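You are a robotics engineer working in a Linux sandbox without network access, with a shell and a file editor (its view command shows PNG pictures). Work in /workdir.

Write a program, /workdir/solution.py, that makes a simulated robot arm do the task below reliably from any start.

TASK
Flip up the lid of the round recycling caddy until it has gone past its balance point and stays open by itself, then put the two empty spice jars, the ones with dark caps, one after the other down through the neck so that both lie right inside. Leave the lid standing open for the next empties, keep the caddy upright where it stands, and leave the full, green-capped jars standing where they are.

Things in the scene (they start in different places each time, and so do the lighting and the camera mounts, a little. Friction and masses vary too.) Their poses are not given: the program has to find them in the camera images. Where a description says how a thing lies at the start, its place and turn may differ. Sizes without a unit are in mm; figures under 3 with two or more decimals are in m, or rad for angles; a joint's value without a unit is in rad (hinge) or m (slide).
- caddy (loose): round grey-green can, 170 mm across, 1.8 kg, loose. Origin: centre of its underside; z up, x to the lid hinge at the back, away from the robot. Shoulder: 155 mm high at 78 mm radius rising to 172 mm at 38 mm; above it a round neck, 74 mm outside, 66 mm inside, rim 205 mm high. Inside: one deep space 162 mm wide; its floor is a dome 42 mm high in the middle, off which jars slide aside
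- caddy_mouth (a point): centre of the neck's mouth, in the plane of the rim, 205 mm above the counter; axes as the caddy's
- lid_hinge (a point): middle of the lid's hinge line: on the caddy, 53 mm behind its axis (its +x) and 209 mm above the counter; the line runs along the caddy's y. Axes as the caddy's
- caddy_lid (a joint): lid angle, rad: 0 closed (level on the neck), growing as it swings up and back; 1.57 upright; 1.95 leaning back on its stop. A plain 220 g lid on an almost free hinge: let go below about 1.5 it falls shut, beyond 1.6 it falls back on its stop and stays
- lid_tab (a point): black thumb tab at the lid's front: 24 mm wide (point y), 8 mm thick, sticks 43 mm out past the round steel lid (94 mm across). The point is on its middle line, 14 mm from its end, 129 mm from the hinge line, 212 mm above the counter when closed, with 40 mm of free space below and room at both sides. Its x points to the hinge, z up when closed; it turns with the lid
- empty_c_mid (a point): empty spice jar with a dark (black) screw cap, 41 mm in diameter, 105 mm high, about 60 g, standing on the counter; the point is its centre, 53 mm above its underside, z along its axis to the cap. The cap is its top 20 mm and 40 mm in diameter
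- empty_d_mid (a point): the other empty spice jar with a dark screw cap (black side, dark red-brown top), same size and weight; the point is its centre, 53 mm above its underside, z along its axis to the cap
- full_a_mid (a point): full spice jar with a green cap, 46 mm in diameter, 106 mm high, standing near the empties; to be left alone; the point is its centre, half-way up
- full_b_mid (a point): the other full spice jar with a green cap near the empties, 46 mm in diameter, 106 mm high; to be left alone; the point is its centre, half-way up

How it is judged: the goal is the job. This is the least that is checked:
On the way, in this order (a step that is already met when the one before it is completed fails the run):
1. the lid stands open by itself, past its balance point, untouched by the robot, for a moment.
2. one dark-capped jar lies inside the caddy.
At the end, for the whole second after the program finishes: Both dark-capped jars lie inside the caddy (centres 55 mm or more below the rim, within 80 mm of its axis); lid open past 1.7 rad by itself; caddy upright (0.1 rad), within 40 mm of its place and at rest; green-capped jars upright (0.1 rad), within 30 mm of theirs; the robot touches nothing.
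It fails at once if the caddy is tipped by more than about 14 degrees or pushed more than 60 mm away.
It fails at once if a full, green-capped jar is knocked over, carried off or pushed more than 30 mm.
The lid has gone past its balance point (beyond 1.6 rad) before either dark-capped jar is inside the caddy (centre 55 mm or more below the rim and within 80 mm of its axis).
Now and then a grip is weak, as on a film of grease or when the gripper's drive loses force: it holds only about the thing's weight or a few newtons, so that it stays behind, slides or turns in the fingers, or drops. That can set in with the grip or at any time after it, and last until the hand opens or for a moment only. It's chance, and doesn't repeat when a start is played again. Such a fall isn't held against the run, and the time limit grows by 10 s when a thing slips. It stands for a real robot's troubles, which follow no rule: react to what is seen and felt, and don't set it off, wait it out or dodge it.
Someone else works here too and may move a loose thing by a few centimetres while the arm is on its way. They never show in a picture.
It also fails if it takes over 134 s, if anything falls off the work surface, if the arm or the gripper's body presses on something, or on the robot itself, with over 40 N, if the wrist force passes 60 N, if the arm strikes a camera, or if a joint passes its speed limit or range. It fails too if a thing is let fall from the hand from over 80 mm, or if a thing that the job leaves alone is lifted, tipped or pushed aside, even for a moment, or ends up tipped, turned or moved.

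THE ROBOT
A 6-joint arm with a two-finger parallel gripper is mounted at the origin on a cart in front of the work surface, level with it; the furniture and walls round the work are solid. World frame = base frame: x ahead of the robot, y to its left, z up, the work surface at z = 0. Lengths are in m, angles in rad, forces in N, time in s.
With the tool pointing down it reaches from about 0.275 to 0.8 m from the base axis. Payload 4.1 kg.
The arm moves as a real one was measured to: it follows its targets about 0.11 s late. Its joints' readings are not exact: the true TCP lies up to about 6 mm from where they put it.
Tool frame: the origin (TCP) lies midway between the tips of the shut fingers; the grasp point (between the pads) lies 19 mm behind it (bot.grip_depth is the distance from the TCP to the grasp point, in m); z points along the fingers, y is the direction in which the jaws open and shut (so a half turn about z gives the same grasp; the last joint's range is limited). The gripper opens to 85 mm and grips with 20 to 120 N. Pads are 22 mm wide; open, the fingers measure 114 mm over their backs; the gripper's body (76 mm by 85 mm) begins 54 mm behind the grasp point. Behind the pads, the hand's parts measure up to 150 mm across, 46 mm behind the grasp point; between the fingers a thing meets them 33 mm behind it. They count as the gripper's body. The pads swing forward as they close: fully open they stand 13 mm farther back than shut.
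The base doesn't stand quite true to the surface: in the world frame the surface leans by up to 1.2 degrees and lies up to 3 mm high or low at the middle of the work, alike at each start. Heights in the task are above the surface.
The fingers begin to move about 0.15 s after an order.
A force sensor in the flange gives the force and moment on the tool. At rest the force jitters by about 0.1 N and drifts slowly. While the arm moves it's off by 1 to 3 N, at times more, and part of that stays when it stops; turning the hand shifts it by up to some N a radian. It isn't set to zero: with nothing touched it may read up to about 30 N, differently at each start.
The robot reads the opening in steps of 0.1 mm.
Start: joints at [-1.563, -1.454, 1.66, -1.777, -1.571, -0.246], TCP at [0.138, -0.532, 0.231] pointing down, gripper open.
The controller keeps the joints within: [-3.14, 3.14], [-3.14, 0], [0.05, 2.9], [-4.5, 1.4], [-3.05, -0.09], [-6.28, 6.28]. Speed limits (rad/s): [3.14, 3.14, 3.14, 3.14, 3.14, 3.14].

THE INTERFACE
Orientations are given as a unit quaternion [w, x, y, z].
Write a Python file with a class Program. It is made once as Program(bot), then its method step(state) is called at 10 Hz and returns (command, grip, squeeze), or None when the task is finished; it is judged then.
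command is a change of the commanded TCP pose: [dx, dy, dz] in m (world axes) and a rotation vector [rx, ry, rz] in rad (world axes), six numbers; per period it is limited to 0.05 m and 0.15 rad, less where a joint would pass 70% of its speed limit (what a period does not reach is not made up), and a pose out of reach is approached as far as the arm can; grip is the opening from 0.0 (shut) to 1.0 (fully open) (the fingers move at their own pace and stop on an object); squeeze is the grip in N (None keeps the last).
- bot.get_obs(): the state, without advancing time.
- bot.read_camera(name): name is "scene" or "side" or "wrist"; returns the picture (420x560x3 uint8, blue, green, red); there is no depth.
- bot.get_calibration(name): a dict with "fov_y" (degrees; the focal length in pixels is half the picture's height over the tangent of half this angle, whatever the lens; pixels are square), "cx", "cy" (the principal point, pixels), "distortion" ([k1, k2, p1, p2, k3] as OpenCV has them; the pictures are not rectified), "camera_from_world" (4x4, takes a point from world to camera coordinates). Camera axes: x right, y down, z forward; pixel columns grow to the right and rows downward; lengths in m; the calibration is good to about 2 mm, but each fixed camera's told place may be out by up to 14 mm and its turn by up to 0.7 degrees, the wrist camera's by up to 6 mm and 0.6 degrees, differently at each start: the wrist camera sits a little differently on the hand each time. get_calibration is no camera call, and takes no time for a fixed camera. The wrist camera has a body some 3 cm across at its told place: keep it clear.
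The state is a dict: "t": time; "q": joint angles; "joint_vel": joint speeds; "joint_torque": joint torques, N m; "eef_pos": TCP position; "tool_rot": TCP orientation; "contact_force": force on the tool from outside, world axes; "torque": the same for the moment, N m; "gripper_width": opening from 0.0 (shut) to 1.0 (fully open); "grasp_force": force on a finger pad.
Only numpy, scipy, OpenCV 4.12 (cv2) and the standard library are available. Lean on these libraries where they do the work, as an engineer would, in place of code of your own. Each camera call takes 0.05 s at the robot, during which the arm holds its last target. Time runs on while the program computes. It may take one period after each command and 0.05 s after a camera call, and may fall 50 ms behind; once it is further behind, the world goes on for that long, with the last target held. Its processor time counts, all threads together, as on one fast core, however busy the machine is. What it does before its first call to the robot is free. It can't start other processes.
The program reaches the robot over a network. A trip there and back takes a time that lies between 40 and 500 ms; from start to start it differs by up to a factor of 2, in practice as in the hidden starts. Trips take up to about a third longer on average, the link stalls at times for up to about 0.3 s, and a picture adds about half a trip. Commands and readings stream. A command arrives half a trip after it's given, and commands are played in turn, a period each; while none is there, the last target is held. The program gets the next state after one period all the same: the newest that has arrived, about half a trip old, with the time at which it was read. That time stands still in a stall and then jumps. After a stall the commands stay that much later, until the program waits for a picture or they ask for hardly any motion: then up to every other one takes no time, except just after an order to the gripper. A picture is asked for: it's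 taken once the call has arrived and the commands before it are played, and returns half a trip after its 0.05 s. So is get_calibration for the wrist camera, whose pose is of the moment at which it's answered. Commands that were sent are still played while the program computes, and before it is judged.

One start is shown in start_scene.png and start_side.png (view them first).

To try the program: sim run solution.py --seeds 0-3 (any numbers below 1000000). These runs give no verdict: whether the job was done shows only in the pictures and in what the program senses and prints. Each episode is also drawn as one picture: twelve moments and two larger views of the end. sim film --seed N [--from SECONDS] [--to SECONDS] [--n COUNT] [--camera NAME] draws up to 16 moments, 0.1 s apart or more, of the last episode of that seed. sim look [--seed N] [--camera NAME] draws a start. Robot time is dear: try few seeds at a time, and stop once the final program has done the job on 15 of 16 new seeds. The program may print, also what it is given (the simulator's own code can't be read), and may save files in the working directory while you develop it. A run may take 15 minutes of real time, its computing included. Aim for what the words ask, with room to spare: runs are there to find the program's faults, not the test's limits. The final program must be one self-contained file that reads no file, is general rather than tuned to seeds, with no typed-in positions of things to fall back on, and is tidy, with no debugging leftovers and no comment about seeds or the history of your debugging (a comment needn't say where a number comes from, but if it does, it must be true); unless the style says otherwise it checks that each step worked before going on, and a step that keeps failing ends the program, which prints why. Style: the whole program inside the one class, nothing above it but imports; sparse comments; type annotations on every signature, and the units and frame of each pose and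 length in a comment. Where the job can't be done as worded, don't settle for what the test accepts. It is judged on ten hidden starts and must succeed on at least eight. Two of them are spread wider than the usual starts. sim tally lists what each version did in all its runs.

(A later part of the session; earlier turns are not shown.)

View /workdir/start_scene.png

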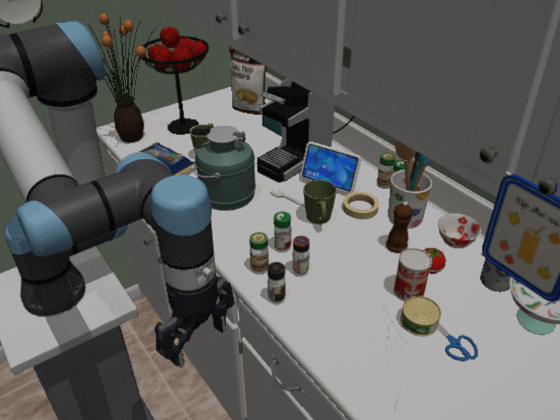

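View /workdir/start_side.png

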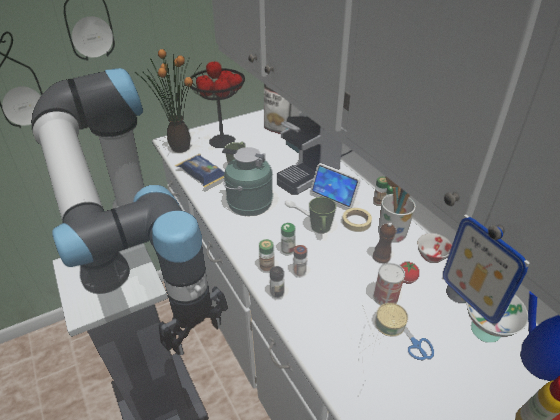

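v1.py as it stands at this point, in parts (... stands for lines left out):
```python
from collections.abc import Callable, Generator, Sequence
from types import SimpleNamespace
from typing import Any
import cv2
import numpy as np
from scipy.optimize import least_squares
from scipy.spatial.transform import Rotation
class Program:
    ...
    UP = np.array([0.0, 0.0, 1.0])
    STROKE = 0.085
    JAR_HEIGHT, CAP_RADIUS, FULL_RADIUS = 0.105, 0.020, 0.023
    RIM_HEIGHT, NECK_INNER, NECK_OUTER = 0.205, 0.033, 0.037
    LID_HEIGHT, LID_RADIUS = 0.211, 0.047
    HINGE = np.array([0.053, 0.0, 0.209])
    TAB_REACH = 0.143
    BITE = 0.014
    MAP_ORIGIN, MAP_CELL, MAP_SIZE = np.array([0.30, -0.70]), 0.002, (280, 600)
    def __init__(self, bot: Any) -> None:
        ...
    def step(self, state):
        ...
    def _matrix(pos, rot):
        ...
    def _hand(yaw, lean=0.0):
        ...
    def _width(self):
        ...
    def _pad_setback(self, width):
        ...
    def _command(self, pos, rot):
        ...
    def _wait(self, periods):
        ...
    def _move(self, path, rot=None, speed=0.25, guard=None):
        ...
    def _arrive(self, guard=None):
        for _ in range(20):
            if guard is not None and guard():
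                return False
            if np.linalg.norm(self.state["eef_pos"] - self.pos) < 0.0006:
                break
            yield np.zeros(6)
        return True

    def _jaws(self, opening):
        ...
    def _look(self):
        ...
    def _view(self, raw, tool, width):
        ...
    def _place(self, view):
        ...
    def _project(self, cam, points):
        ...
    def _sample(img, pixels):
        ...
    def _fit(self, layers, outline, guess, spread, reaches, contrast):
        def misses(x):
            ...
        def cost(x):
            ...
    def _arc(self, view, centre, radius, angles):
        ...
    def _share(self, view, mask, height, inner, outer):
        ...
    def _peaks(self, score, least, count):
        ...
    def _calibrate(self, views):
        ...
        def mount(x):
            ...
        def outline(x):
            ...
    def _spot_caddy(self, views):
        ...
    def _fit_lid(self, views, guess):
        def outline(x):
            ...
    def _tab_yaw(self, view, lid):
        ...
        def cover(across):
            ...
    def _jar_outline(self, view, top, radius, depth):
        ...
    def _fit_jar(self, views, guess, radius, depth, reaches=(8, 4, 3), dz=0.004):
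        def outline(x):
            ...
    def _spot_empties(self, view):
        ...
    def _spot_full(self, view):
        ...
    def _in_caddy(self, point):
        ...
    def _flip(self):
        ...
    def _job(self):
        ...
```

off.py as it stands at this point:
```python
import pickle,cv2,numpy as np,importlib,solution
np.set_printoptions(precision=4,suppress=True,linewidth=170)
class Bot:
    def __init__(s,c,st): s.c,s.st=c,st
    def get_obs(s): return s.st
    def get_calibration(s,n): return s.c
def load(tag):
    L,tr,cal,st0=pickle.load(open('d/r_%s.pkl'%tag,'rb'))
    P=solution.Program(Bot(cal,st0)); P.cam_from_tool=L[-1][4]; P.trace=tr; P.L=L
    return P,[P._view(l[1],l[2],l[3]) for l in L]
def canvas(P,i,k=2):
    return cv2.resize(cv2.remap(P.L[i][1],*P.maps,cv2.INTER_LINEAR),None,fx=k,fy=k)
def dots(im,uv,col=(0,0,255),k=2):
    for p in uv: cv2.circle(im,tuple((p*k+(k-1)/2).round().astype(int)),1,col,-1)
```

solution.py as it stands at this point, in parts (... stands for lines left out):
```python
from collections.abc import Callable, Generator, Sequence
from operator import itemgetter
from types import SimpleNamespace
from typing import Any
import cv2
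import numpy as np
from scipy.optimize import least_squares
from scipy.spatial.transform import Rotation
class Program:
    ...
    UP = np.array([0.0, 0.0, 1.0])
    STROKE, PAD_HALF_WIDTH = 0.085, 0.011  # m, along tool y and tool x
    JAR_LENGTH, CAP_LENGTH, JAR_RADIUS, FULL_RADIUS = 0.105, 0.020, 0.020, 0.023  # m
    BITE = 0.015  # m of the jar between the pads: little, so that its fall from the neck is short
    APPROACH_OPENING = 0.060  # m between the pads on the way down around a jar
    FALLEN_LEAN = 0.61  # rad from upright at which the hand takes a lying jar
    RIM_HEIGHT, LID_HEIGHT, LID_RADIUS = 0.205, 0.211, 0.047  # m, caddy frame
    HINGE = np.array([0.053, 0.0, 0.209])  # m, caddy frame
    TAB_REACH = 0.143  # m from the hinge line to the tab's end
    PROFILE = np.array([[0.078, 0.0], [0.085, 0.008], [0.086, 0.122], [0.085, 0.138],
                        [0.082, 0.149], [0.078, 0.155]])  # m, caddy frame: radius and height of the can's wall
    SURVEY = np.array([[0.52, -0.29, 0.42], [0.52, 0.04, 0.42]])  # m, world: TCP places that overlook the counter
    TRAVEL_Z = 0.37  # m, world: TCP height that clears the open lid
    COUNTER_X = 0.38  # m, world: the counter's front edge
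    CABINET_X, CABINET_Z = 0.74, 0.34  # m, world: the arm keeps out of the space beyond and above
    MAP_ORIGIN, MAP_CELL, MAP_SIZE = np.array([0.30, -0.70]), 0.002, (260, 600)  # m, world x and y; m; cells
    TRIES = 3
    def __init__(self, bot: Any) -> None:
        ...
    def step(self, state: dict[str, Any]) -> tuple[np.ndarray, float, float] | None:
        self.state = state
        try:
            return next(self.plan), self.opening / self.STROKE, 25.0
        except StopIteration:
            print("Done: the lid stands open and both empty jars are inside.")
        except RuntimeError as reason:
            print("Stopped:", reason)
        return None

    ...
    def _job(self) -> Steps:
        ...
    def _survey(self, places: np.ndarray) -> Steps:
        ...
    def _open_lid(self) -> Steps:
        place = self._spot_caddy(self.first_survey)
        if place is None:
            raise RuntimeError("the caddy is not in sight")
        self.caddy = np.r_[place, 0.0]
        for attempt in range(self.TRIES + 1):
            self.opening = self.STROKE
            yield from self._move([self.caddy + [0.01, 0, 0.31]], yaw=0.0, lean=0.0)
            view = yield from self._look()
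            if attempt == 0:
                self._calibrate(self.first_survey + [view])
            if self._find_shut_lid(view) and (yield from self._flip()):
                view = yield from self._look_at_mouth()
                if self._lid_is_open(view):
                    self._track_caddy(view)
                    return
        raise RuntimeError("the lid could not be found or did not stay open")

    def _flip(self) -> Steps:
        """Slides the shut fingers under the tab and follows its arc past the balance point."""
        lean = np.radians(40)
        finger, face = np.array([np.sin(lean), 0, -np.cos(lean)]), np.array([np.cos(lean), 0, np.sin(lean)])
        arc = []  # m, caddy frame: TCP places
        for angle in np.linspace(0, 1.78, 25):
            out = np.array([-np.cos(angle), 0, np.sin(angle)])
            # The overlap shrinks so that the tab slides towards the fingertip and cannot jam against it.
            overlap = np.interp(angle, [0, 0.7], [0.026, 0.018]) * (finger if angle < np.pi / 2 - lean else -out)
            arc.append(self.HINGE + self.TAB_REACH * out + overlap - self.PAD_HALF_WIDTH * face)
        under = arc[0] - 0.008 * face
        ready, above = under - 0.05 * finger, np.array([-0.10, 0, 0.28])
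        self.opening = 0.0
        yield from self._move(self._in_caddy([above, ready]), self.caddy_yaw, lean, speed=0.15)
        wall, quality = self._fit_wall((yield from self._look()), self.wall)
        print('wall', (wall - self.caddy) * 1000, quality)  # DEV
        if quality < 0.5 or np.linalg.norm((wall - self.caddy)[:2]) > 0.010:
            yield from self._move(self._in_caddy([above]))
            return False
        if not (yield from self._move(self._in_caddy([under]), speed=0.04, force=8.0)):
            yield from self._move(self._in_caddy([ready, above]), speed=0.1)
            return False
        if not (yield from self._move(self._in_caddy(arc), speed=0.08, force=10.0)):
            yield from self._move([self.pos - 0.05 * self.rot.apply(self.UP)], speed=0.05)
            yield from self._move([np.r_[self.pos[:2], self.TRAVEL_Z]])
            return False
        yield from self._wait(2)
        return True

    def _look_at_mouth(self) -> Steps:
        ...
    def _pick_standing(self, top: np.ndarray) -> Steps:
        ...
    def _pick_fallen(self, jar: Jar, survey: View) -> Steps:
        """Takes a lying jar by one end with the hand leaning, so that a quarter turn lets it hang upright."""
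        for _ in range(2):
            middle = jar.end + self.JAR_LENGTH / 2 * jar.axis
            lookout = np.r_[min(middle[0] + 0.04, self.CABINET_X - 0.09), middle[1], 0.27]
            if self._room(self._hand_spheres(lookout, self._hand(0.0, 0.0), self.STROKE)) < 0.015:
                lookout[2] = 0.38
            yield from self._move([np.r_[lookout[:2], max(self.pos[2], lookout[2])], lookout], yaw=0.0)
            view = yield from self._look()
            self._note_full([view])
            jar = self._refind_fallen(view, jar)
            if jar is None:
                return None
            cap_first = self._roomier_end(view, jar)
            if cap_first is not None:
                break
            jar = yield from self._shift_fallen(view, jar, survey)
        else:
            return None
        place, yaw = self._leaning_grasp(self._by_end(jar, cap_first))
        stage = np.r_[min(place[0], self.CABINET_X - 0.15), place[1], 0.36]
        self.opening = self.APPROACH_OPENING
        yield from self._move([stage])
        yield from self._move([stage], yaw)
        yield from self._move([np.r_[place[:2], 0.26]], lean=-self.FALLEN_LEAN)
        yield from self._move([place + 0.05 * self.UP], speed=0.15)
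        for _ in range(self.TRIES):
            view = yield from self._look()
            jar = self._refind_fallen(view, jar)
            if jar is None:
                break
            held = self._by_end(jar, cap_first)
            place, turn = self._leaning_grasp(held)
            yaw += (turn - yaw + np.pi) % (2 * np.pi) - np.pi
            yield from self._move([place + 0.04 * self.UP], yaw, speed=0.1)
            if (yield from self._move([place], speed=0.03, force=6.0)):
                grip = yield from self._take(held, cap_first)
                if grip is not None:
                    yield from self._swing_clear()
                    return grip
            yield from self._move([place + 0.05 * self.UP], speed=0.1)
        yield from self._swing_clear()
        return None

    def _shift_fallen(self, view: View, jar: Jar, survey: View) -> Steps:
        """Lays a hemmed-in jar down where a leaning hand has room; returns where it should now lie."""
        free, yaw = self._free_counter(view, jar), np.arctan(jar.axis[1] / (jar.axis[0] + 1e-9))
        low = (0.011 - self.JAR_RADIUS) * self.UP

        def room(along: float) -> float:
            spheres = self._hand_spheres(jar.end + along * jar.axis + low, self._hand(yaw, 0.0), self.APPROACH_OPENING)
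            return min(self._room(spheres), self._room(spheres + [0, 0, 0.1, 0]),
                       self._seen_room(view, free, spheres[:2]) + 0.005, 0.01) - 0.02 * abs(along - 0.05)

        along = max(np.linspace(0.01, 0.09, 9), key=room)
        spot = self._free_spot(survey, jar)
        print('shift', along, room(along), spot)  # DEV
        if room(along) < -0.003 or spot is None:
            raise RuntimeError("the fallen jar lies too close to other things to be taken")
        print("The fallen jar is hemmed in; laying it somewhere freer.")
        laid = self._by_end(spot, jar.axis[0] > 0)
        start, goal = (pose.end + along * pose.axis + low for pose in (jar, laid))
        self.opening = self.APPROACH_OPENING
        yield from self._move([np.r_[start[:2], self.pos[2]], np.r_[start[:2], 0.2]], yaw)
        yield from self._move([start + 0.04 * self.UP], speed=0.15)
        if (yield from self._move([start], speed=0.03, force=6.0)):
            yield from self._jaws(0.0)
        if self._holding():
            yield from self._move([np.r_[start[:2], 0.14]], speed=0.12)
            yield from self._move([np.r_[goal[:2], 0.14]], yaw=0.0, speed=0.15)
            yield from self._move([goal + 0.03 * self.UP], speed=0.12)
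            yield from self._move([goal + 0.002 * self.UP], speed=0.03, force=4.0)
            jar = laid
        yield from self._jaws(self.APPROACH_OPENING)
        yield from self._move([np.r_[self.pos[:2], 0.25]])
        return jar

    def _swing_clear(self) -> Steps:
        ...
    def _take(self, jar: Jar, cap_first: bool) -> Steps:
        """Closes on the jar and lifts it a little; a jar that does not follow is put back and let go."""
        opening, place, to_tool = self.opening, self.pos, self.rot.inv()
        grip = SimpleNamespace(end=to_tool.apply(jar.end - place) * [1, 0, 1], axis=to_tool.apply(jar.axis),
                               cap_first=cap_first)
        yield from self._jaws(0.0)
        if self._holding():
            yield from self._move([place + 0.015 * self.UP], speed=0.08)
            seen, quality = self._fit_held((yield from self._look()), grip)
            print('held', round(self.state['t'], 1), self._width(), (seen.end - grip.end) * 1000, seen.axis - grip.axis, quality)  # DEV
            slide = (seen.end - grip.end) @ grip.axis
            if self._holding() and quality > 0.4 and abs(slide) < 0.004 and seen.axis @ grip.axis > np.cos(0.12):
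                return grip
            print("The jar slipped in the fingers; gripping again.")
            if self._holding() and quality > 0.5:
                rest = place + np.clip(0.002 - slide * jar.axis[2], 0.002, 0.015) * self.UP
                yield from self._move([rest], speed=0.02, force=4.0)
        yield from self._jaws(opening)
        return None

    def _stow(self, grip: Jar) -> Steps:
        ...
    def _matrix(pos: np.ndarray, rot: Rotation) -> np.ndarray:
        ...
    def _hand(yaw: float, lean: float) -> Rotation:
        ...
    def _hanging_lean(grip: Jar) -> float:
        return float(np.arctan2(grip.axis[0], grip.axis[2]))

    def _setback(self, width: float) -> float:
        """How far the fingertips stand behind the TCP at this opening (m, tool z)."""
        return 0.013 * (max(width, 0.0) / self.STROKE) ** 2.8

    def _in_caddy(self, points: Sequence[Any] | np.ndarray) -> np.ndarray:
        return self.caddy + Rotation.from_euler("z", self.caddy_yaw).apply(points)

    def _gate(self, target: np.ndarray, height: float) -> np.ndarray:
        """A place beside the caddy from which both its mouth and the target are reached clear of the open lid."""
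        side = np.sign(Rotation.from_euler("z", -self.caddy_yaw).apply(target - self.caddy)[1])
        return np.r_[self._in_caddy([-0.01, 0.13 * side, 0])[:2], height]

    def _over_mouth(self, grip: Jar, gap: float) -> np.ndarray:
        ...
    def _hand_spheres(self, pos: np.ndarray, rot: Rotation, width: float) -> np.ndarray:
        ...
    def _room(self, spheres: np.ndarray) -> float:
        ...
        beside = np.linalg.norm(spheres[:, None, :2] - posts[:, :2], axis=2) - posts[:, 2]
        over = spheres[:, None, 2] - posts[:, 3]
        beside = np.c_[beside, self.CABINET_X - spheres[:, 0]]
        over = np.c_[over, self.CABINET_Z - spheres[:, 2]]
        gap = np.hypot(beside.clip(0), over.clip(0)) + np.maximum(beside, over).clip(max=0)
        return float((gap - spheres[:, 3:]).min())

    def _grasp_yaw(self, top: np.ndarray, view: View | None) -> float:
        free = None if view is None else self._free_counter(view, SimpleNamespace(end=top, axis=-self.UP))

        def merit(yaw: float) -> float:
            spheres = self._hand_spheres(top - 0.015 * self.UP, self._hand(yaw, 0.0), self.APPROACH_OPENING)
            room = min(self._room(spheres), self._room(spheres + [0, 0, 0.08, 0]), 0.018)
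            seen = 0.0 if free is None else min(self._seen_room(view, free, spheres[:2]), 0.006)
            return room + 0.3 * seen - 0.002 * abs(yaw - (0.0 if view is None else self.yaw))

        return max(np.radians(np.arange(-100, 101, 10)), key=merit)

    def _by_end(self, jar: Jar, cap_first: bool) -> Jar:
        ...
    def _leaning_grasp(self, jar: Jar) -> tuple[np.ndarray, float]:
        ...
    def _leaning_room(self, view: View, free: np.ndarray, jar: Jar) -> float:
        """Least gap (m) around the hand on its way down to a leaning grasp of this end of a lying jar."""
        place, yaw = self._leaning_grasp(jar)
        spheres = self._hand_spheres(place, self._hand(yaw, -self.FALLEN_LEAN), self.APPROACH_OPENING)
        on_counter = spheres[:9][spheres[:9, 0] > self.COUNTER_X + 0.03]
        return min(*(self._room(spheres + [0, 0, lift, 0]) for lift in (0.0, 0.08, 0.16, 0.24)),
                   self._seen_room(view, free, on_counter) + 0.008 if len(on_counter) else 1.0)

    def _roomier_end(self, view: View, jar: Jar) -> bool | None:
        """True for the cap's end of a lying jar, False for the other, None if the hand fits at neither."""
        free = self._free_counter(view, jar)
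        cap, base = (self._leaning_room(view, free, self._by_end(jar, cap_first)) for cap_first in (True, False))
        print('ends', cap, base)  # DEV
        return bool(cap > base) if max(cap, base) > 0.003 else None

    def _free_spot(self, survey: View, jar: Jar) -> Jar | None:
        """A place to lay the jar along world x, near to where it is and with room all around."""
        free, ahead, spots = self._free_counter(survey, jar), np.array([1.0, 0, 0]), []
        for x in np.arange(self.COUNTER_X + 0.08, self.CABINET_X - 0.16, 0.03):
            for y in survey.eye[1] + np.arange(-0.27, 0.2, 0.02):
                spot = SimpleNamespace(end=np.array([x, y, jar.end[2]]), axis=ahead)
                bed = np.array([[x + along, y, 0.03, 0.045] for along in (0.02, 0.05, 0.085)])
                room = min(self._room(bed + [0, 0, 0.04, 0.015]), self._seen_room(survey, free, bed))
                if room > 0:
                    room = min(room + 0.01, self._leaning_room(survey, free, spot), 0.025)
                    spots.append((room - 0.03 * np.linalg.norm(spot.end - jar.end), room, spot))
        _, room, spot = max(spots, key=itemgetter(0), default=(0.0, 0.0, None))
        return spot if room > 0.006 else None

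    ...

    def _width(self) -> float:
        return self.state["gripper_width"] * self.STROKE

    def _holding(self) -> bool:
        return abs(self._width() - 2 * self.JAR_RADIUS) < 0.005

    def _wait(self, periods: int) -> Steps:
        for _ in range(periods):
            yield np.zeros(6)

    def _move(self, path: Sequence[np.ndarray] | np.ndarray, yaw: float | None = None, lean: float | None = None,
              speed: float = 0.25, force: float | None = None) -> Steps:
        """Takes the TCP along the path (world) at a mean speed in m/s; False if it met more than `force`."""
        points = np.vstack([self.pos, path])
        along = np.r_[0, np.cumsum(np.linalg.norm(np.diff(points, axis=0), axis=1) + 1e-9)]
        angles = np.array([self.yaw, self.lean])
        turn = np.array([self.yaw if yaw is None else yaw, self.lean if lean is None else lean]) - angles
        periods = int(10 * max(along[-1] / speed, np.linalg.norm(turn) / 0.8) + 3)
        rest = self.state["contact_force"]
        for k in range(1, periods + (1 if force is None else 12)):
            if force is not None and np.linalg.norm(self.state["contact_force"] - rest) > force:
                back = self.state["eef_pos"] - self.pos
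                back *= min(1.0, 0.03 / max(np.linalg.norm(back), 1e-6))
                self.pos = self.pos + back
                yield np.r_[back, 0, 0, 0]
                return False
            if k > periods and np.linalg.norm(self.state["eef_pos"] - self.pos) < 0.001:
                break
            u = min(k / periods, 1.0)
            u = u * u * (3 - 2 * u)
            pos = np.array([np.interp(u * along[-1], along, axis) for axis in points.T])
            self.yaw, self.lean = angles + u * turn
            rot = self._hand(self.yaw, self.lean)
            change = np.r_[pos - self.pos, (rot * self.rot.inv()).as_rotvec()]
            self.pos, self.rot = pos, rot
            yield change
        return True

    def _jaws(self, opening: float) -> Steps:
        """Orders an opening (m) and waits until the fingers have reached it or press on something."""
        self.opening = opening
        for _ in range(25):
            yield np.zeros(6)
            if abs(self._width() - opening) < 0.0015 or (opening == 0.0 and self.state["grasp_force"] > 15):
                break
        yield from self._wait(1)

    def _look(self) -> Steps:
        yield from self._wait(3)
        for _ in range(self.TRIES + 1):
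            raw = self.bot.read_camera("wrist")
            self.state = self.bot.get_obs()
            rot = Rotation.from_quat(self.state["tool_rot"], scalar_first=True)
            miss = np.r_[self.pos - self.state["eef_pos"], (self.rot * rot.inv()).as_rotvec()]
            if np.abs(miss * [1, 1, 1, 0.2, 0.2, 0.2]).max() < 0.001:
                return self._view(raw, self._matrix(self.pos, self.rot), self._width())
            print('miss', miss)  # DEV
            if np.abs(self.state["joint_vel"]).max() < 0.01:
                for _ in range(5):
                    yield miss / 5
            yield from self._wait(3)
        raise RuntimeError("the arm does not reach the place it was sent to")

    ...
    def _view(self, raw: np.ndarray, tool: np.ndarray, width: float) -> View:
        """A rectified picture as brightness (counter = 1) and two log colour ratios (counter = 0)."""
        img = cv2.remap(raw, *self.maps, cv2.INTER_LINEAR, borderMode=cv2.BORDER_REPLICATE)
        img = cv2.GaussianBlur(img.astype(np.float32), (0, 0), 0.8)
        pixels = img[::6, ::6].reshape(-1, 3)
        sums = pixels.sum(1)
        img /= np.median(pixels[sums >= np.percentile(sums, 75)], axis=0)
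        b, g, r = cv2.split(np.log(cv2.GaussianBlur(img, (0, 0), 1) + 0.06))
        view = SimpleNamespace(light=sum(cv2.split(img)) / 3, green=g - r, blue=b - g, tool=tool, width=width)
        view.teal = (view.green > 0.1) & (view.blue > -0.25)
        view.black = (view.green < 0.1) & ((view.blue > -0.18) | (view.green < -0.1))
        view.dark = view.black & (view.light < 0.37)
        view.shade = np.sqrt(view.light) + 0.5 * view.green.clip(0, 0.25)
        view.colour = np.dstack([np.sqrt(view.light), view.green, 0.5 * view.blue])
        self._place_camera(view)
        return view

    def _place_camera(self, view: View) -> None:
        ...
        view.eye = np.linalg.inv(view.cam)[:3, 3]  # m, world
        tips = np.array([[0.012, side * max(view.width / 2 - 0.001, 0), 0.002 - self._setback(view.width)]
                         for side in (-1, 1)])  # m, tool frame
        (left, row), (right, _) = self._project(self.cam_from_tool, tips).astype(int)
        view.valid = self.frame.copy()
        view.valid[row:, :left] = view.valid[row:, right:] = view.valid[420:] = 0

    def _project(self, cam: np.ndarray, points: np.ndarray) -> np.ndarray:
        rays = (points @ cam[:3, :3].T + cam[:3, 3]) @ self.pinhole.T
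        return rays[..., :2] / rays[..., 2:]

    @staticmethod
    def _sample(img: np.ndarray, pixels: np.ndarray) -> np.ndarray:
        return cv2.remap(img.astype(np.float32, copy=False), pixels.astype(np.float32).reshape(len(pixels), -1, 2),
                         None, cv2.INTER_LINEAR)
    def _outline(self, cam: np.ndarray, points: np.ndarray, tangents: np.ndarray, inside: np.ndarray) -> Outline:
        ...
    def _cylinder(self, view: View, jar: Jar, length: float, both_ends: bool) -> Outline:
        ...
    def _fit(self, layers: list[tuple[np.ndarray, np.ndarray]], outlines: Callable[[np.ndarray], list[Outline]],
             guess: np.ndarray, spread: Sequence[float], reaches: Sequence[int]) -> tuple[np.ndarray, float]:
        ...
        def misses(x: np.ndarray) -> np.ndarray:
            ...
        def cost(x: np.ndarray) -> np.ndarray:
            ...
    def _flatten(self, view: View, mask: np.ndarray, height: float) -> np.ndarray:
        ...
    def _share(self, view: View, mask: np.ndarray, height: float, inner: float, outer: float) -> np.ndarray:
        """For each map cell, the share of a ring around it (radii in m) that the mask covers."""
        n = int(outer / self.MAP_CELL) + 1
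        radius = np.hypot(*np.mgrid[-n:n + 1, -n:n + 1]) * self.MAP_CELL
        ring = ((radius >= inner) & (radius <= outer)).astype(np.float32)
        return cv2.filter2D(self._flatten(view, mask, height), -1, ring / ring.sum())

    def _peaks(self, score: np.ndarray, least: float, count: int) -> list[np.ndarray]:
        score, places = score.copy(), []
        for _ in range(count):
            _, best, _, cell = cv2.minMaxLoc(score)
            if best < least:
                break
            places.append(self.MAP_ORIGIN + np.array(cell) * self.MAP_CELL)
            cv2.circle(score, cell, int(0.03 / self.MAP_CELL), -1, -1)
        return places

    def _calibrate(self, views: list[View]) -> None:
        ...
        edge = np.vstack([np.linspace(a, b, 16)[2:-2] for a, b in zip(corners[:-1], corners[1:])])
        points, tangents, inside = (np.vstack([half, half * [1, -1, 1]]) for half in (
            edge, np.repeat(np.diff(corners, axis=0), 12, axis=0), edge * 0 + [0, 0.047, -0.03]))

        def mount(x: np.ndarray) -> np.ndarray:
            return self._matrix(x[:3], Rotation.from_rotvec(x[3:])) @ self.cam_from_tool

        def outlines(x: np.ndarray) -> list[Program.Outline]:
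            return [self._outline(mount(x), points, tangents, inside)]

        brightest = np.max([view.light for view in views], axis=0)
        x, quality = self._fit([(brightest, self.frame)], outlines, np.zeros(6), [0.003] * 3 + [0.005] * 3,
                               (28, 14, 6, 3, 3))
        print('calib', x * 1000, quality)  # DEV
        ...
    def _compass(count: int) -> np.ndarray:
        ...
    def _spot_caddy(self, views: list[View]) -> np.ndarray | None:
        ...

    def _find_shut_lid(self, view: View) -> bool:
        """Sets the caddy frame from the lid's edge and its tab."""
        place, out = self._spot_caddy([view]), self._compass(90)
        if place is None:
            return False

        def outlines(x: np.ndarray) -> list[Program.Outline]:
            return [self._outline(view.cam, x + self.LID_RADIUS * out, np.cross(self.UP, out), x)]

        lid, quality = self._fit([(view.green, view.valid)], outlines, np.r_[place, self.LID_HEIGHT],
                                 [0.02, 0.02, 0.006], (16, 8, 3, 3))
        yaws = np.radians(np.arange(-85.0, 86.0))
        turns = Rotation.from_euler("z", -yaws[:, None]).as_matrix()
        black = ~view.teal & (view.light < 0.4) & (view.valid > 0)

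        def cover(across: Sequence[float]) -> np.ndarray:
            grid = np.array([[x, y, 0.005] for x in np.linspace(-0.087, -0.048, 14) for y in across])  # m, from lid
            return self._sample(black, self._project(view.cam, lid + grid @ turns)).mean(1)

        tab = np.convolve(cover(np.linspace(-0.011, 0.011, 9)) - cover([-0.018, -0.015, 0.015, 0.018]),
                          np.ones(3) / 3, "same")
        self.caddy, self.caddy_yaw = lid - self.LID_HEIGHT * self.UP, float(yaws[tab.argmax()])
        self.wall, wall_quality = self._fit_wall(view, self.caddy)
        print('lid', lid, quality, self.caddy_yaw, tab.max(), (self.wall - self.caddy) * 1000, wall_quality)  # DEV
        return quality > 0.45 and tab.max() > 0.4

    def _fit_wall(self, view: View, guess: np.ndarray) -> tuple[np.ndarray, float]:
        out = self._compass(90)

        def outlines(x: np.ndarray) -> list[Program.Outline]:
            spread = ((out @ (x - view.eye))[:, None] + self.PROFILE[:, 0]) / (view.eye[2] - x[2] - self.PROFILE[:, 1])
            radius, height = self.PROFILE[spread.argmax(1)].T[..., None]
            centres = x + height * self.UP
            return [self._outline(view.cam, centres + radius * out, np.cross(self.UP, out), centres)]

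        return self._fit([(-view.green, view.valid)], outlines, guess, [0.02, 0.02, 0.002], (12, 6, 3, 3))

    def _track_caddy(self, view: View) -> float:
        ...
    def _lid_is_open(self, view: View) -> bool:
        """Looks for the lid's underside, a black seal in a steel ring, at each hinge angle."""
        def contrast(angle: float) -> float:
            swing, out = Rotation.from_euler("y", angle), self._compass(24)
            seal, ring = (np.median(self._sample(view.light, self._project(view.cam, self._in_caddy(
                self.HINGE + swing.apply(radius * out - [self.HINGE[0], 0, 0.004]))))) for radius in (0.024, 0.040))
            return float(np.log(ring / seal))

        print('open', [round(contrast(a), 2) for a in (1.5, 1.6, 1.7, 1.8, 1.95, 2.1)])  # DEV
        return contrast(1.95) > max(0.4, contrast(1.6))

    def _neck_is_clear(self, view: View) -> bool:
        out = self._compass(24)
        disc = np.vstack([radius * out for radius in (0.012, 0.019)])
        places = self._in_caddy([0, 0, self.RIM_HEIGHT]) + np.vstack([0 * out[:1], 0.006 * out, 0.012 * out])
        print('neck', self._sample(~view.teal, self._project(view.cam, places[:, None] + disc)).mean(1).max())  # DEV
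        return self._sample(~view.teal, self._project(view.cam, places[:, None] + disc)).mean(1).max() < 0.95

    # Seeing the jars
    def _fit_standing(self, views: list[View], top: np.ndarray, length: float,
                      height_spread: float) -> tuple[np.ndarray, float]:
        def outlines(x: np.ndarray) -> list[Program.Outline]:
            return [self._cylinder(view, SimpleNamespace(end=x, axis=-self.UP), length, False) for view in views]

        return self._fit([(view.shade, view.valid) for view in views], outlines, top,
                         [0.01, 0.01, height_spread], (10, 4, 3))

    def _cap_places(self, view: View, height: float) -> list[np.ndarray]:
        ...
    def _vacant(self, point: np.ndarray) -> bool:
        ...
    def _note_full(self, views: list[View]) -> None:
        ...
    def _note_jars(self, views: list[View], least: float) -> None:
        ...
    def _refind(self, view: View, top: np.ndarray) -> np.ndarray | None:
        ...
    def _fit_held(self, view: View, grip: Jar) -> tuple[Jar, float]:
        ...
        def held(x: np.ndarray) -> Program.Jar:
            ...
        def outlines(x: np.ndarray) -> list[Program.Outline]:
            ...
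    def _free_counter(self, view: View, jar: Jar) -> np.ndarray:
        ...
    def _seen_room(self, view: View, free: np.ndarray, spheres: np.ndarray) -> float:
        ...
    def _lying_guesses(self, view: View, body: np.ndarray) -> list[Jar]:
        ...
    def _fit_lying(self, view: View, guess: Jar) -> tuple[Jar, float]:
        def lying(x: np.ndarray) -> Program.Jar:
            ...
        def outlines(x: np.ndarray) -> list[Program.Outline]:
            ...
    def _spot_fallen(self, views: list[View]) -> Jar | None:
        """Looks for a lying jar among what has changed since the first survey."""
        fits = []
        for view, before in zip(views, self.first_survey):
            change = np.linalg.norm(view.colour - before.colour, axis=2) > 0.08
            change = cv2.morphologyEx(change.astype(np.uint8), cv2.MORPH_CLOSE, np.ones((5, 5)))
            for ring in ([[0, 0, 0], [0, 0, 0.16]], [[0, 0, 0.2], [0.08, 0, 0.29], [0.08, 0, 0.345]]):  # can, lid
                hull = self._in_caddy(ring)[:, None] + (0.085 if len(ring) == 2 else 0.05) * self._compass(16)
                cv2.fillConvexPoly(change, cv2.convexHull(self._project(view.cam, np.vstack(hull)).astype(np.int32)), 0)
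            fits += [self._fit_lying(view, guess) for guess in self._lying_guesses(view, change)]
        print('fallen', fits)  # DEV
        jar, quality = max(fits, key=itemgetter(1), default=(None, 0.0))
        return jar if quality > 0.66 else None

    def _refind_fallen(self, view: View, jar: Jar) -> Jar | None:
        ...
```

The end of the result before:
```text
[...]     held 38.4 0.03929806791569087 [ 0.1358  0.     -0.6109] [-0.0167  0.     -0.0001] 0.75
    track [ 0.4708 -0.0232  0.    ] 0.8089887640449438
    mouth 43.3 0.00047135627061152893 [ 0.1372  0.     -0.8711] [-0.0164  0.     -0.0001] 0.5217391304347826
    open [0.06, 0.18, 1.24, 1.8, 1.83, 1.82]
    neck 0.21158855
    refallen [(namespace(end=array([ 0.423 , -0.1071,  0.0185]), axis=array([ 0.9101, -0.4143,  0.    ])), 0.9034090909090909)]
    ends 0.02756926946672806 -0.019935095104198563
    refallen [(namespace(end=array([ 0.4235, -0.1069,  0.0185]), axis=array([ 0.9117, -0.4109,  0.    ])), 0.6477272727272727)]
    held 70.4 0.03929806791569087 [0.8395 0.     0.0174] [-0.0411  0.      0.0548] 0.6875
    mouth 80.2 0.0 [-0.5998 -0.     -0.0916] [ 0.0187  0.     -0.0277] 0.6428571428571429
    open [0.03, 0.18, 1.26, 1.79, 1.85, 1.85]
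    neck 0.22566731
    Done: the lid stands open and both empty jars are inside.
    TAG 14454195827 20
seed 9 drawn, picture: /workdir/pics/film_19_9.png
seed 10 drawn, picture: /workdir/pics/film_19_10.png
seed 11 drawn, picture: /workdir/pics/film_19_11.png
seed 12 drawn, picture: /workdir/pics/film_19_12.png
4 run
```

```bash
cd /workdir; sim film --seed 9 --from 80 --to 105 --n 16 --camera scene
```

```text
picture: /workdir/pics/part_0_9.png
```

View /workdir/pics/part_0_9.png

View /workdir/pics/film_19_9.png

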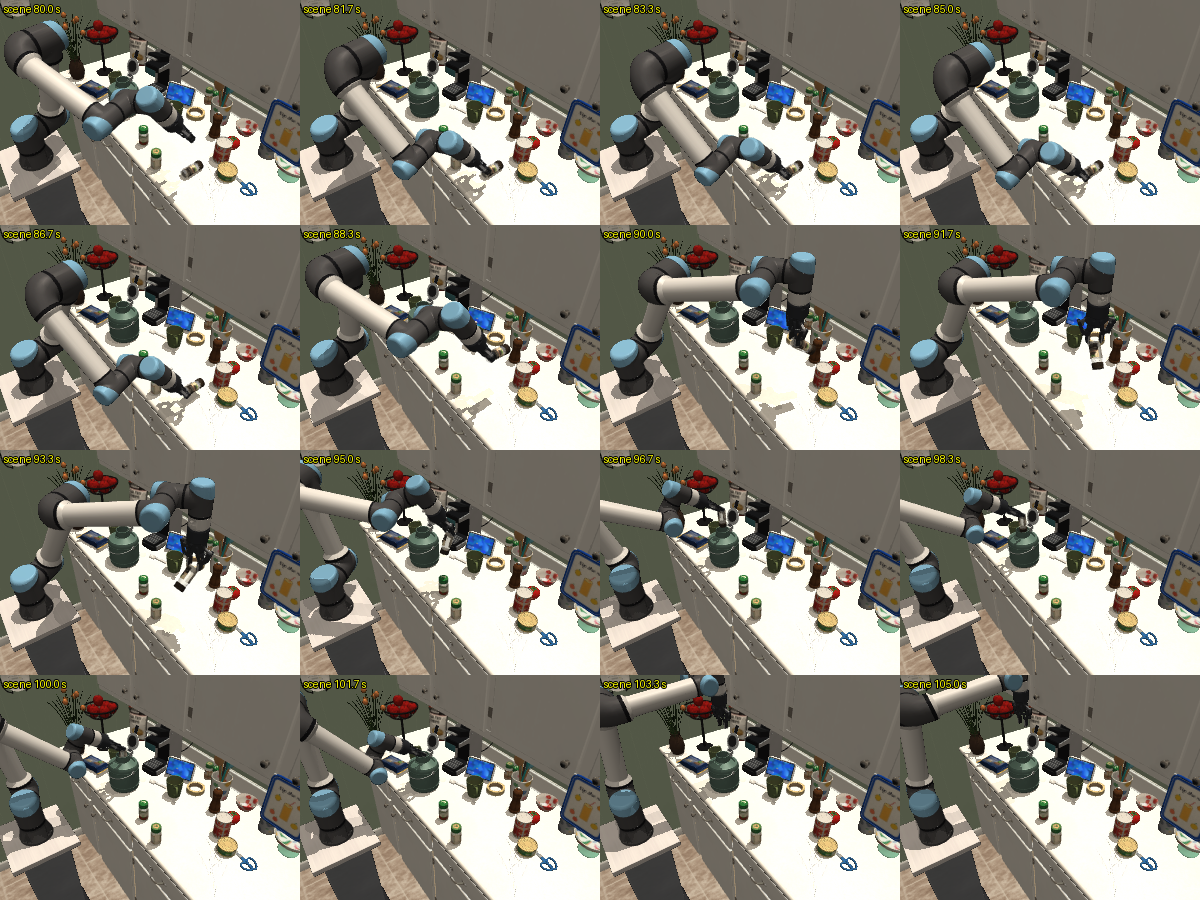

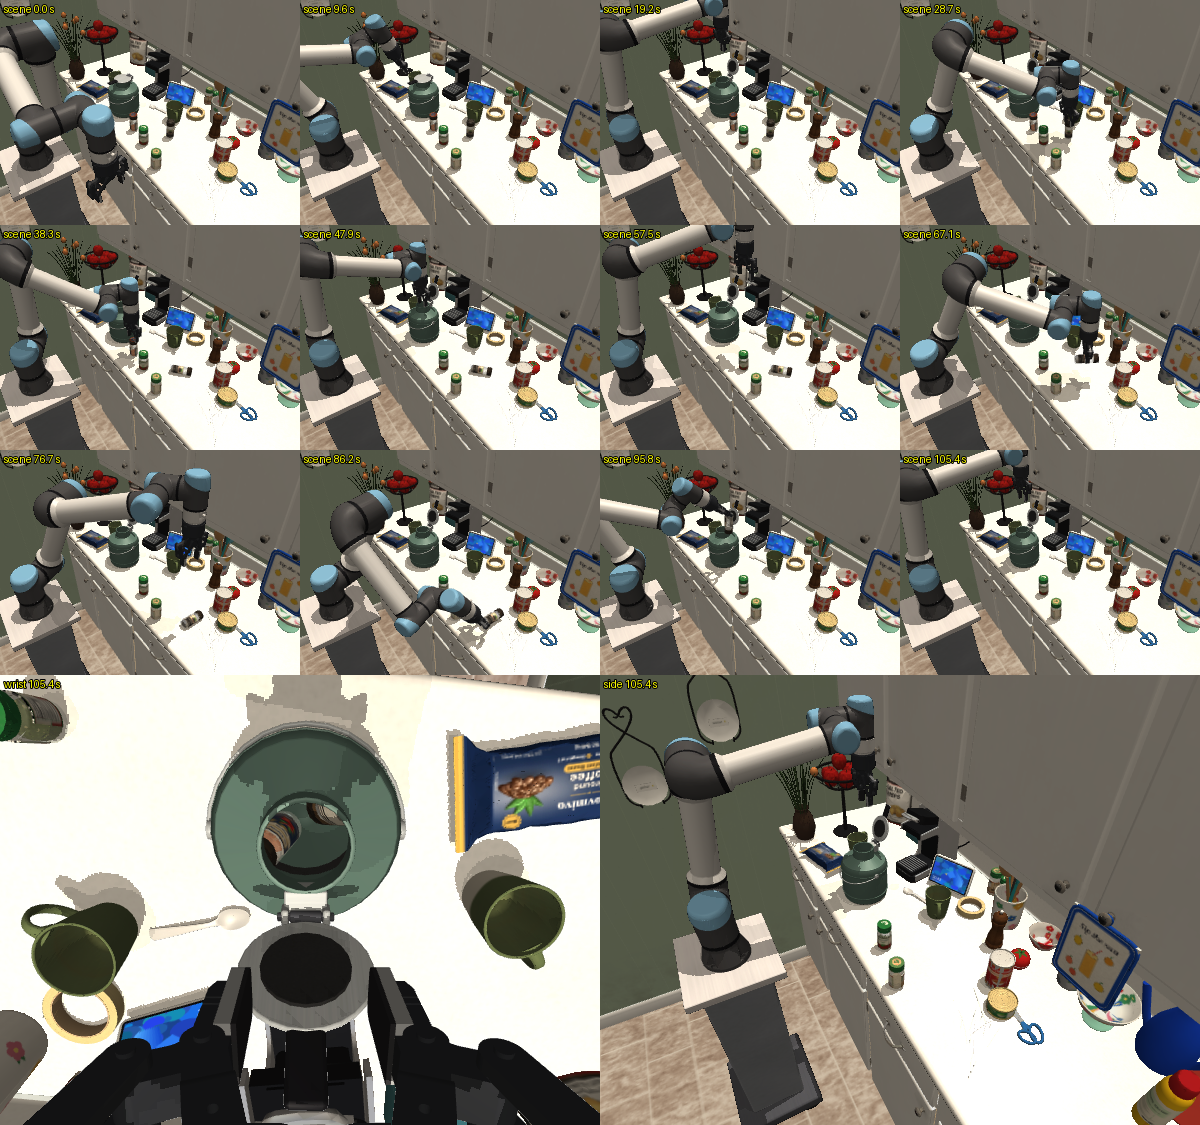

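```bash
cd /workdir; python - <<'E'
from off import *
P,V=load('14454023029')
for s,p,o in P.trace:
    if 39.5<s['t']<43.6: print(round(s['t'],1),s['eef_pos'][2].round(4),s['contact_force'].round(1),round(s['gripper_width']*85,1),round(s['grasp_force'],1))
for t in ('14454023029','14454006303','14454204505'):
    P,V=load(t); print(max(np.linalg.norm(l[5]['eef_pos']-l[2][:3,3])*1000 for l in P.L))
    i=np.argmax([abs(s['joint_vel']).max() for s,_,_ in P.trace]); print(P.trace[i][0]['t'],P.trace[i][0]['joint_vel'], np.array([s['q'] for s,_,_ in P.trace]).max(0),np.array([s['q'] for s,_,_ in P.trace]).min(0))
E
```

```text
39.5 0.1009 [4.3 8.4 4.7] 60.0 0.0
39.6 0.0966 [3.8 9.1 4.5] 60.0 0.0
39.7 0.0933 [4.1 8.5 3.9] 60.0 0.0
39.8 0.0904 [4.7 9.3 4.3] 60.0 0.0
39.9 0.0892 [3.9 8.5 4.1] 60.0 0.0
40.0 0.0885 [4.5 8.9 4.5] 60.0 0.0
40.1 0.0884 [4.4 8.6 4.3] 60.0 0.0
40.2 0.0884 [4.3 8.8 4.4] 60.0 0.0
40.3 0.0884 [4.4 8.6 4.5] 60.0 0.0
40.4 0.0884 [4.5 8.7 4.8] 59.5 0.0
40.5 0.0884 [4.5 8.6 4.2] 45.7 0.0
40.6 0.0886 [4.5 8.6 4.9] 39.3 25.2
40.7 0.0886 [4.6 8.6 6.3] 39.3 25.3
40.8 0.0885 [3.9 9.1 4.4] 39.9 9.1
40.9 0.0884 [4.  9.1 4.6] 40.4 2.5
41.0 0.0884 [4.  9.1 4.7] 40.4 2.5
41.1 0.0884 [4.2 8.8 4.4] 40.4 2.5
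41.2 0.0892 [3.9 8.6 3.8] 40.4 2.2
41.3 0.0926 [4.4 8.9 3.6] 40.4 1.3
41.4 0.0962 [3.6 8.7 3.4] 39.9 1.9
42.2 0.1034 [4.5 8.9 4.2] 39.5 2.4
42.3 0.1034 [4.1 9.  3.6] 39.5 2.4
42.4 0.1034 [4.5 8.7 3.8] 39.5 2.4
42.5 0.1034 [4.5 8.9 3.9] 39.5 2.4
42.6 0.1034 [4.7 9.  4. ] 39.5 2.4
42.7 0.1034 [4.3 8.9 4. ] 39.5 2.4
42.8 0.1034 [4.5 8.7 3.8] 39.5 2.4
42.9 0.1034 [4.3 8.7 3.8] 39.9 0.2
43.0 0.1034 [4.  8.9 3.9] 55.1 0.0
43.1 0.1034 [4.4 8.9 4.2] 59.9 0.0
43.2 0.1034 [4.4 8.8 4.2] 60.0 0.0
43.3 0.1034 [4.4 8.9 4.2] 60.0 0.0
43.4 0.1034 [4.2 8.5 4. ] 60.0 0.0
43.5 0.1034 [4.5 8.6 4. ] 60.0 0.0
0.08658781199508168
18.3417 [-0.1161  0.196  -0.8126  1.4734  0.328   0.0105] [ 0.0209 -1.1661  2.4201 -1.2624 -1.4299  3.6525] [-1.5631 -1.9225  1.0088 -2.8879 -1.9602 -0.2461]
0.15248166284427836
102.6667 [ 0.1421  0.0756 -1.0775  1.8978 -0.2718 -0.0152] [-0.0691 -0.8606  2.5496 -1.0789 -1.0034  3.4226] [-1.5631 -2.1126  0.442  -3.371  -1.6564 -1.1468]
0.11948942256694306
85.575 [-0.1724 -0.0778 -0.9515  1.8625  0.336   0.0136] [ 0.1173 -1.1613  2.4739 -1.2624 -0.9605  3.5539] [-1.5631 -1.9981  1.0088 -3.2043 -1.8996 -1.5853]
```

```bash
cd /workdir; python - <<'E'
s=open('solution.py').read()
def rep(a,b):
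    global s
    assert s.count(a)==1,(s.count(a),a); s=s.replace(a,b)
# grip force
rep("""        yield from self._jaws(0.0)
        if self._holding():
            yield from self._move([place + 0.015""","""        yield from self._jaws(0.0)
        if self._holding_firmly():
            yield from self._move([place + 0.015""")
rep("""            if self._holding() and quality > 0.4 and abs(slide) < 0.004 and seen.axis @ grip.axis > np.cos(0.12):
                return grip
            print("The jar slipped in the fingers; gripping again.")
""","""            if self._holding_firmly() and quality > 0.4 and abs(slide) < 0.004 and seen.axis @ grip.axis > np.cos(0.12):
                return grip
""")
rep("""        yield from self._jaws(opening)
        return None""","""        print("The grip was weak or the jar slipped; gripping again.")
        yield from self._jaws(opening)
        return None""")
rep("""    def _wait(""","""    def _holding_firmly(self) -> bool:
        return self._holding() and self.state["grasp_force"] > self.SQUEEZE / 2

    def _wait(""")
rep("""        for _ in range(25):
            yield np.zeros(6)
            if abs(self._width() - opening) < 0.0015 or (opening == 0.0 and self.state["grasp_force"] > 15):""","""        for _ in range(20):
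            yield np.zeros(6)
            if abs(self._width() - opening) < 0.0015 or (opening == 0.0 and self._holding_firmly()):""")
rep("self.STROKE, 25.0","self.STROKE, self.SQUEEZE")
rep("    TRIES = 3\n","    SQUEEZE = 25.0  # N\n    TRIES = 3\n")
rep("np.linalg.norm(turn) / 0.8)","np.linalg.norm(turn / [0.8, 0.62]))")
# lid
a=s.index('        """Looks for the lid\'s underside'); b=s.index("    def _neck_is_clear")
s=s[:a]+'''        """The neck's rim is uncovered, and the lid's underside, a black seal in a steel ring, leans on its stop."""
        out, swing = self._compass(24), Rotation.from_euler("y", 1.95)
        rim = self._project(view.cam, self._in_caddy(0.036 * out + self.RIM_HEIGHT * self.UP))
        seal, ring = (np.median(self._sample(view.light, self._project(view.cam, self._in_caddy(
            self.HINGE + swing.apply(radius * out - [self.HINGE[0], 0, 0.004]))))) for radius in (0.024, 0.040))
        print('open', self._sample(view.teal, rim).mean(), ring / seal)  # DEV
        return bool(self._sample(view.teal, rim).mean() > 0.4 and ring > 1.3 * seal)

'''+s[b:]
rep("""        self.caddy, self.caddy_yaw = lid - self.LID_HEIGHT * self.UP, float(yaws[tab.argmax()])
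        self.wall, wall_quality = self._fit_wall(view, self.caddy)
        print('lid', lid, quality, self.caddy_yaw, tab.max(), (self.wall - self.caddy) * 1000, wall_quality)  # DEV
        return quality > 0.45 and tab.max() > 0.4
""","""        print('lid', lid, quality, yaws[tab.argmax()], tab.max())  # DEV
        if quality < 0.45 or tab.max() < 0.4:
            self.caddy[:2] = place
            return False
        self.caddy, self.caddy_yaw = lid - self.LID_HEIGHT * self.UP, float(yaws[tab.argmax()])
        self.wall, _ = self._fit_wall(view, self.caddy)
        return True
""")
rep("black = ~view.teal & (view.light < 0.4)","black = ~view.teal & (view.light < 0.45)")
rep("self.caddy + [0.01, 0, 0.31]]","self.caddy + [0.01, 0, 0.31 + 0.02 * attempt]]")
rep("""        return self._sample(~view.teal, self._project(view.cam, places[:, None] + disc)).mean(1).max() < 0.95""",
"""        return bool(self._sample(~view.teal, self._project(view.cam, places[:, None] + disc)).mean(1).max() < 0.95)""")
rep("""    def _neck_is_clear(self, view: View) -> bool:
""","""    def _neck_is_clear(self, view: View) -> bool:
        \"\"\"Nothing in the mouth looks as large as a jar's end would at the height of the rim.\"\"\"
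""")
# fallen
rep("""            cap_first = self._roomier_end(view, jar)
            if cap_first is not None:
                break
            jar = yield from self._shift_fallen(view, jar, survey)
""","""            free = self._free_counter(view, jar)
            room, cap_first = max((self._leaning_room(view, free, self._by_end(jar, end)), end) for end in (True, False))
            print('ends', room, cap_first)  # DEV
            laid = None if room > 0.003 else (yield from self._shift_fallen(view, jar, survey))
            if laid is None and room < -0.004:
                raise RuntimeError("the fallen jar lies too close to other things to be taken")
            if laid is None:
                break
            jar = laid
""")
a=s.index("    def _roomier_end"); b=s.index("    def _free_spot"); s=s[:a]+s[b:]
rep("""        if room(along) < -0.003 or spot is None:
            raise RuntimeError("the fallen jar lies too close to other things to be taken")
""","""        if room(along) < -0.003 or spot is None:
            return None
""")
rep("returns where it should now lie.","returns where it should now lie, or None.")
rep("""        yield from self._move([stage], yaw)
""","""        yield from self._move([stage], yaw)
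""")
# tidy
rep("""            for ring in ([[0, 0, 0], [0, 0, 0.16]], [[0, 0, 0.2], [0.08, 0, 0.29], [0.08, 0, 0.345]]):  # can, lid
                hull = self._in_caddy(ring)[:, None] + (0.085 if len(ring) == 2 else 0.05) * self._compass(16)
                cv2.fillConvexPoly(change, cv2.convexHull(self._project(view.cam, np.vstack(hull)).astype(np.int32)), 0)
""","""            can, lid = [[0, 0, 0], [0, 0, 0.16]], [[0, 0, 0.2], [0.08, 0, 0.29], [0.08, 0, 0.345]]  # m, caddy frame
            for centres, radius in ((can, 0.085), (lid, 0.05)):
                hull = np.vstack(self._in_caddy(centres)[:, None] + radius * self._compass(16))
                cv2.fillConvexPoly(change, cv2.convexHull(self._project(view.cam, hull).astype(np.int32)), 0)
""")
s=s.replace("view.black","view.colourless").replace("paprika","reddish")
rep("view.colourless = (view.green < 0.1)","view.not_green = (view.green < 0.1)"); s=s.replace("view.colourless","view.not_green")
rep("def outlines(x: np.ndarray) -> list[Program.Outline]:\n            spread =","def outlines(x: np.ndarray) -> list[Program.Outline]:\n            bulge =")
rep("self.PROFILE[spread.argmax(1)]","self.PROFILE[bulge.argmax(1)]")
rep("""        ready, above = under - 0.05 * finger, np.array([-0.10, 0, 0.28])
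""","""        ready, above = under - 0.05 * finger, np.array([-0.10, 0, 0.28])  # m, caddy frame
""")
rep("""    def _fit_wall(self, view: View, guess: np.ndarray) -> tuple[np.ndarray, float]:
""","""    def _fit_wall(self, view: View, guess: np.ndarray) -> tuple[np.ndarray, float]:
        \"\"\"The caddy's origin (m, world) from the can's silhouette, which shows even where the rim is in shadow.\"\"\"
""")
rep("""                      height_spread: float) -> tuple[np.ndarray, float]:
""","""                      height_spread: float) -> tuple[np.ndarray, float]:
        \"\"\"The centre of a standing jar's top (m, world) from the silhouette of its upper `length` (m).\"\"\"
""")
rep("""    def _grasp_yaw(self, top: np.ndarray, view: View | None) -> float:
""","""    def _grasp_yaw(self, top: np.ndarray, view: View | None) -> float:
        \"\"\"The yaw (rad) that leaves the hand most room around a standing jar's top (m, world).\"\"\"
""")
rep("""    def _in_caddy(self, points: Sequence[Any] | np.ndarray) -> np.ndarray:
""","""    def _in_caddy(self, points: Sequence[Any] | np.ndarray) -> np.ndarray:
        \"\"\"Points (m) from the caddy frame to the world frame.\"\"\"
""")
rep("""    def _project(self, cam: np.ndarray, points: np.ndarray) -> np.ndarray:
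""","""    def _project(self, cam: np.ndarray, points: np.ndarray) -> np.ndarray:
        \"\"\"Points (m, in the frame that `cam` takes to the camera's) to px of the rectified picture.\"\"\"
""")
rep("""    def _peaks(self, score: np.ndarray, least: float, count: int) -> list[np.ndarray]:
""","""    def _peaks(self, score: np.ndarray, least: float, count: int) -> list[np.ndarray]:
        \"\"\"The best places of a map (m, world x and y).\"\"\"
""")
rep("""    def _look(self) -> Steps:
""","""    def _look(self) -> Steps:
        \"\"\"Returns a wrist view taken at rest, after making up any motion that the controller cut short.\"\"\"
""")
open('solution_dev.py','w').write(s)
E
cat > mk.sh <<'E'
grep -v '# DEV' solution_dev.py > solution.py
E
sh mk.sh; awk 'length>120{print FILENAME": "FNR}' solution.py; wc -l solution.py; sed -i 's/import pickle,cv2,numpy as np,importlib,solution/import pickle,cv2,numpy as np,solution_dev as solution/' off.py
python - <<'E' | grep -e open -e r_
from off import *
import glob,os
for f in sorted(glob.glob('d/r_*'),key=os.path.getmtime)[2:]:
    P,V=load(f[4:-4]); P._find_shut_lid(V[2]); print(f,P._lid_is_open(V[2]),P._lid_is_open(V[4]))
E
sim run solution.py --seeds 100-107
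```

```text
solution.py: 217
solution.py: 868
solution.py: 872
897 solution.py
open 0.0 0.6741104
open 0.875 5.9925933
d/r_13933660582.pkl False True
open 0.0 0.8731806
open 0.875 5.3790307
d/r_13933348312.pkl False True
open 0.0 0.61996776
open 0.875 3.440276
d/r_13933397104.pkl False True
open 0.0 0.4924062
open 0.890625 5.4861355
d/r_14207816710.pkl False True
open 0.0 0.94889843
open 0.6979167 5.3500476
d/r_14207902714.pkl False True
open 0.0 1.3077916
open 0.875 2.304777
d/r_14207817263.pkl False True
open 0.0 1.4068995
open 0.90625 5.188024
d/r_14207814700.pkl False True
open 0.0 1.3371712
open 0.91536456 5.146121
d/r_14454023029.pkl False True
open 0.0 0.51527756
open 0.89453125 5.440947
d/r_14454204505.pkl False True
open 0.0 0.2843265
open 0.87561035 6.390572
d/r_14454195827.pkl False True
open 0.0 1.3469493
open 0.875 2.2750487
d/r_14454006303.pkl False True
seed 100: ran (57.3 s, 1.0 s of it while the program computed)
  peaks (forces smoothed over 0.04 s; joint_speed as a share of its limit): {'wrist_N': 4.05, 'joint_speed': 0.46}
  printed:
    Done: the lid stands open and both empty jars are inside.
seed 101: ran (54.88 s, 0.99 s of it while the program computed)
  peaks (forces smoothed over 0.04 s; joint_speed as a share of its limit): {'wrist_N': 3.49, 'joint_speed': 0.46}
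  printed:
    Done: the lid stands open and both empty jars are inside.
seed 102: ran (58.87 s, 1.01 s of it while the program computed)
  peaks (forces smoothed over 0.04 s; joint_speed as a share of its limit): {'wrist_N': 3.53, 'joint_speed': 0.46}; upsets: ['empty_c was moved 26 mm at 21.6 s']
  printed:
    Done: the lid stands open and both empty jars are inside.
seed 103: ran (57.92 s, 1.12 s of it while the program computed)
  peaks (forces smoothed over 0.04 s; joint_speed as a share of its limit): {'wrist_N': 3.84, 'joint_speed': 0.46}; upsets: ['empty_c was moved 18 mm at 39.1 s']
  printed:
    Done: the lid stands open and both empty jars are inside.
seed 104: ran (62.28 s, 1.02 s of it while the program computed)
  peaks (forces smoothed over 0.04 s; joint_speed as a share of its limit): {'wrist_N': 3.39, 'joint_speed': 0.46}
  printed:
    Done: the lid stands open and both empty jars are inside.
seed 105: ran (61.13 s, 1.31 s of it while the program computed)
  peaks (forces smoothed over 0.04 s; joint_speed as a share of its limit): {'wrist_N': 2.9, 'joint_speed': 0.46}; upsets: ['empty_c was moved 29 mm at 23.3 s']
  printed:
    Done: the lid stands open and both empty jars are inside.
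seed 106: ran (60.16 s, 0.92 s of it while the program computed)
  peaks (forces smoothed over 0.04 s; joint_speed as a share of its limit): {'wrist_N': 3.76, 'joint_speed': 0.46}
  printed:
    Done: the lid stands open and both empty jars are inside.
seed 107: ran (66.52 s, 3.15 s of it while the program computed)
  peaks (forces smoothed over 0.04 s; joint_speed as a share of its limit): {'wrist_N': 3.81, 'joint_speed': 0.46}
  printed:
    Done: the lid stands open and both empty jars are inside.
seed 100 drawn, picture: /workdir/pics/film_27_100.png
seed 101 drawn, picture: /workdir/pics/film_27_101.png
seed 102 drawn, picture: /workdir/pics/film_27_102.png
seed 103 drawn, picture: /workdir/pics/film_27_103.png
seed 104 drawn, picture: /workdir/pics/film_27_104.png
seed 105 drawn, picture: /workdir/pics/film_27_105.png
seed 106 drawn, picture: /workdir/pics/film_27_106.png
seed 107 drawn, picture: /workdir/pics/film_27_107.png
8 run
```

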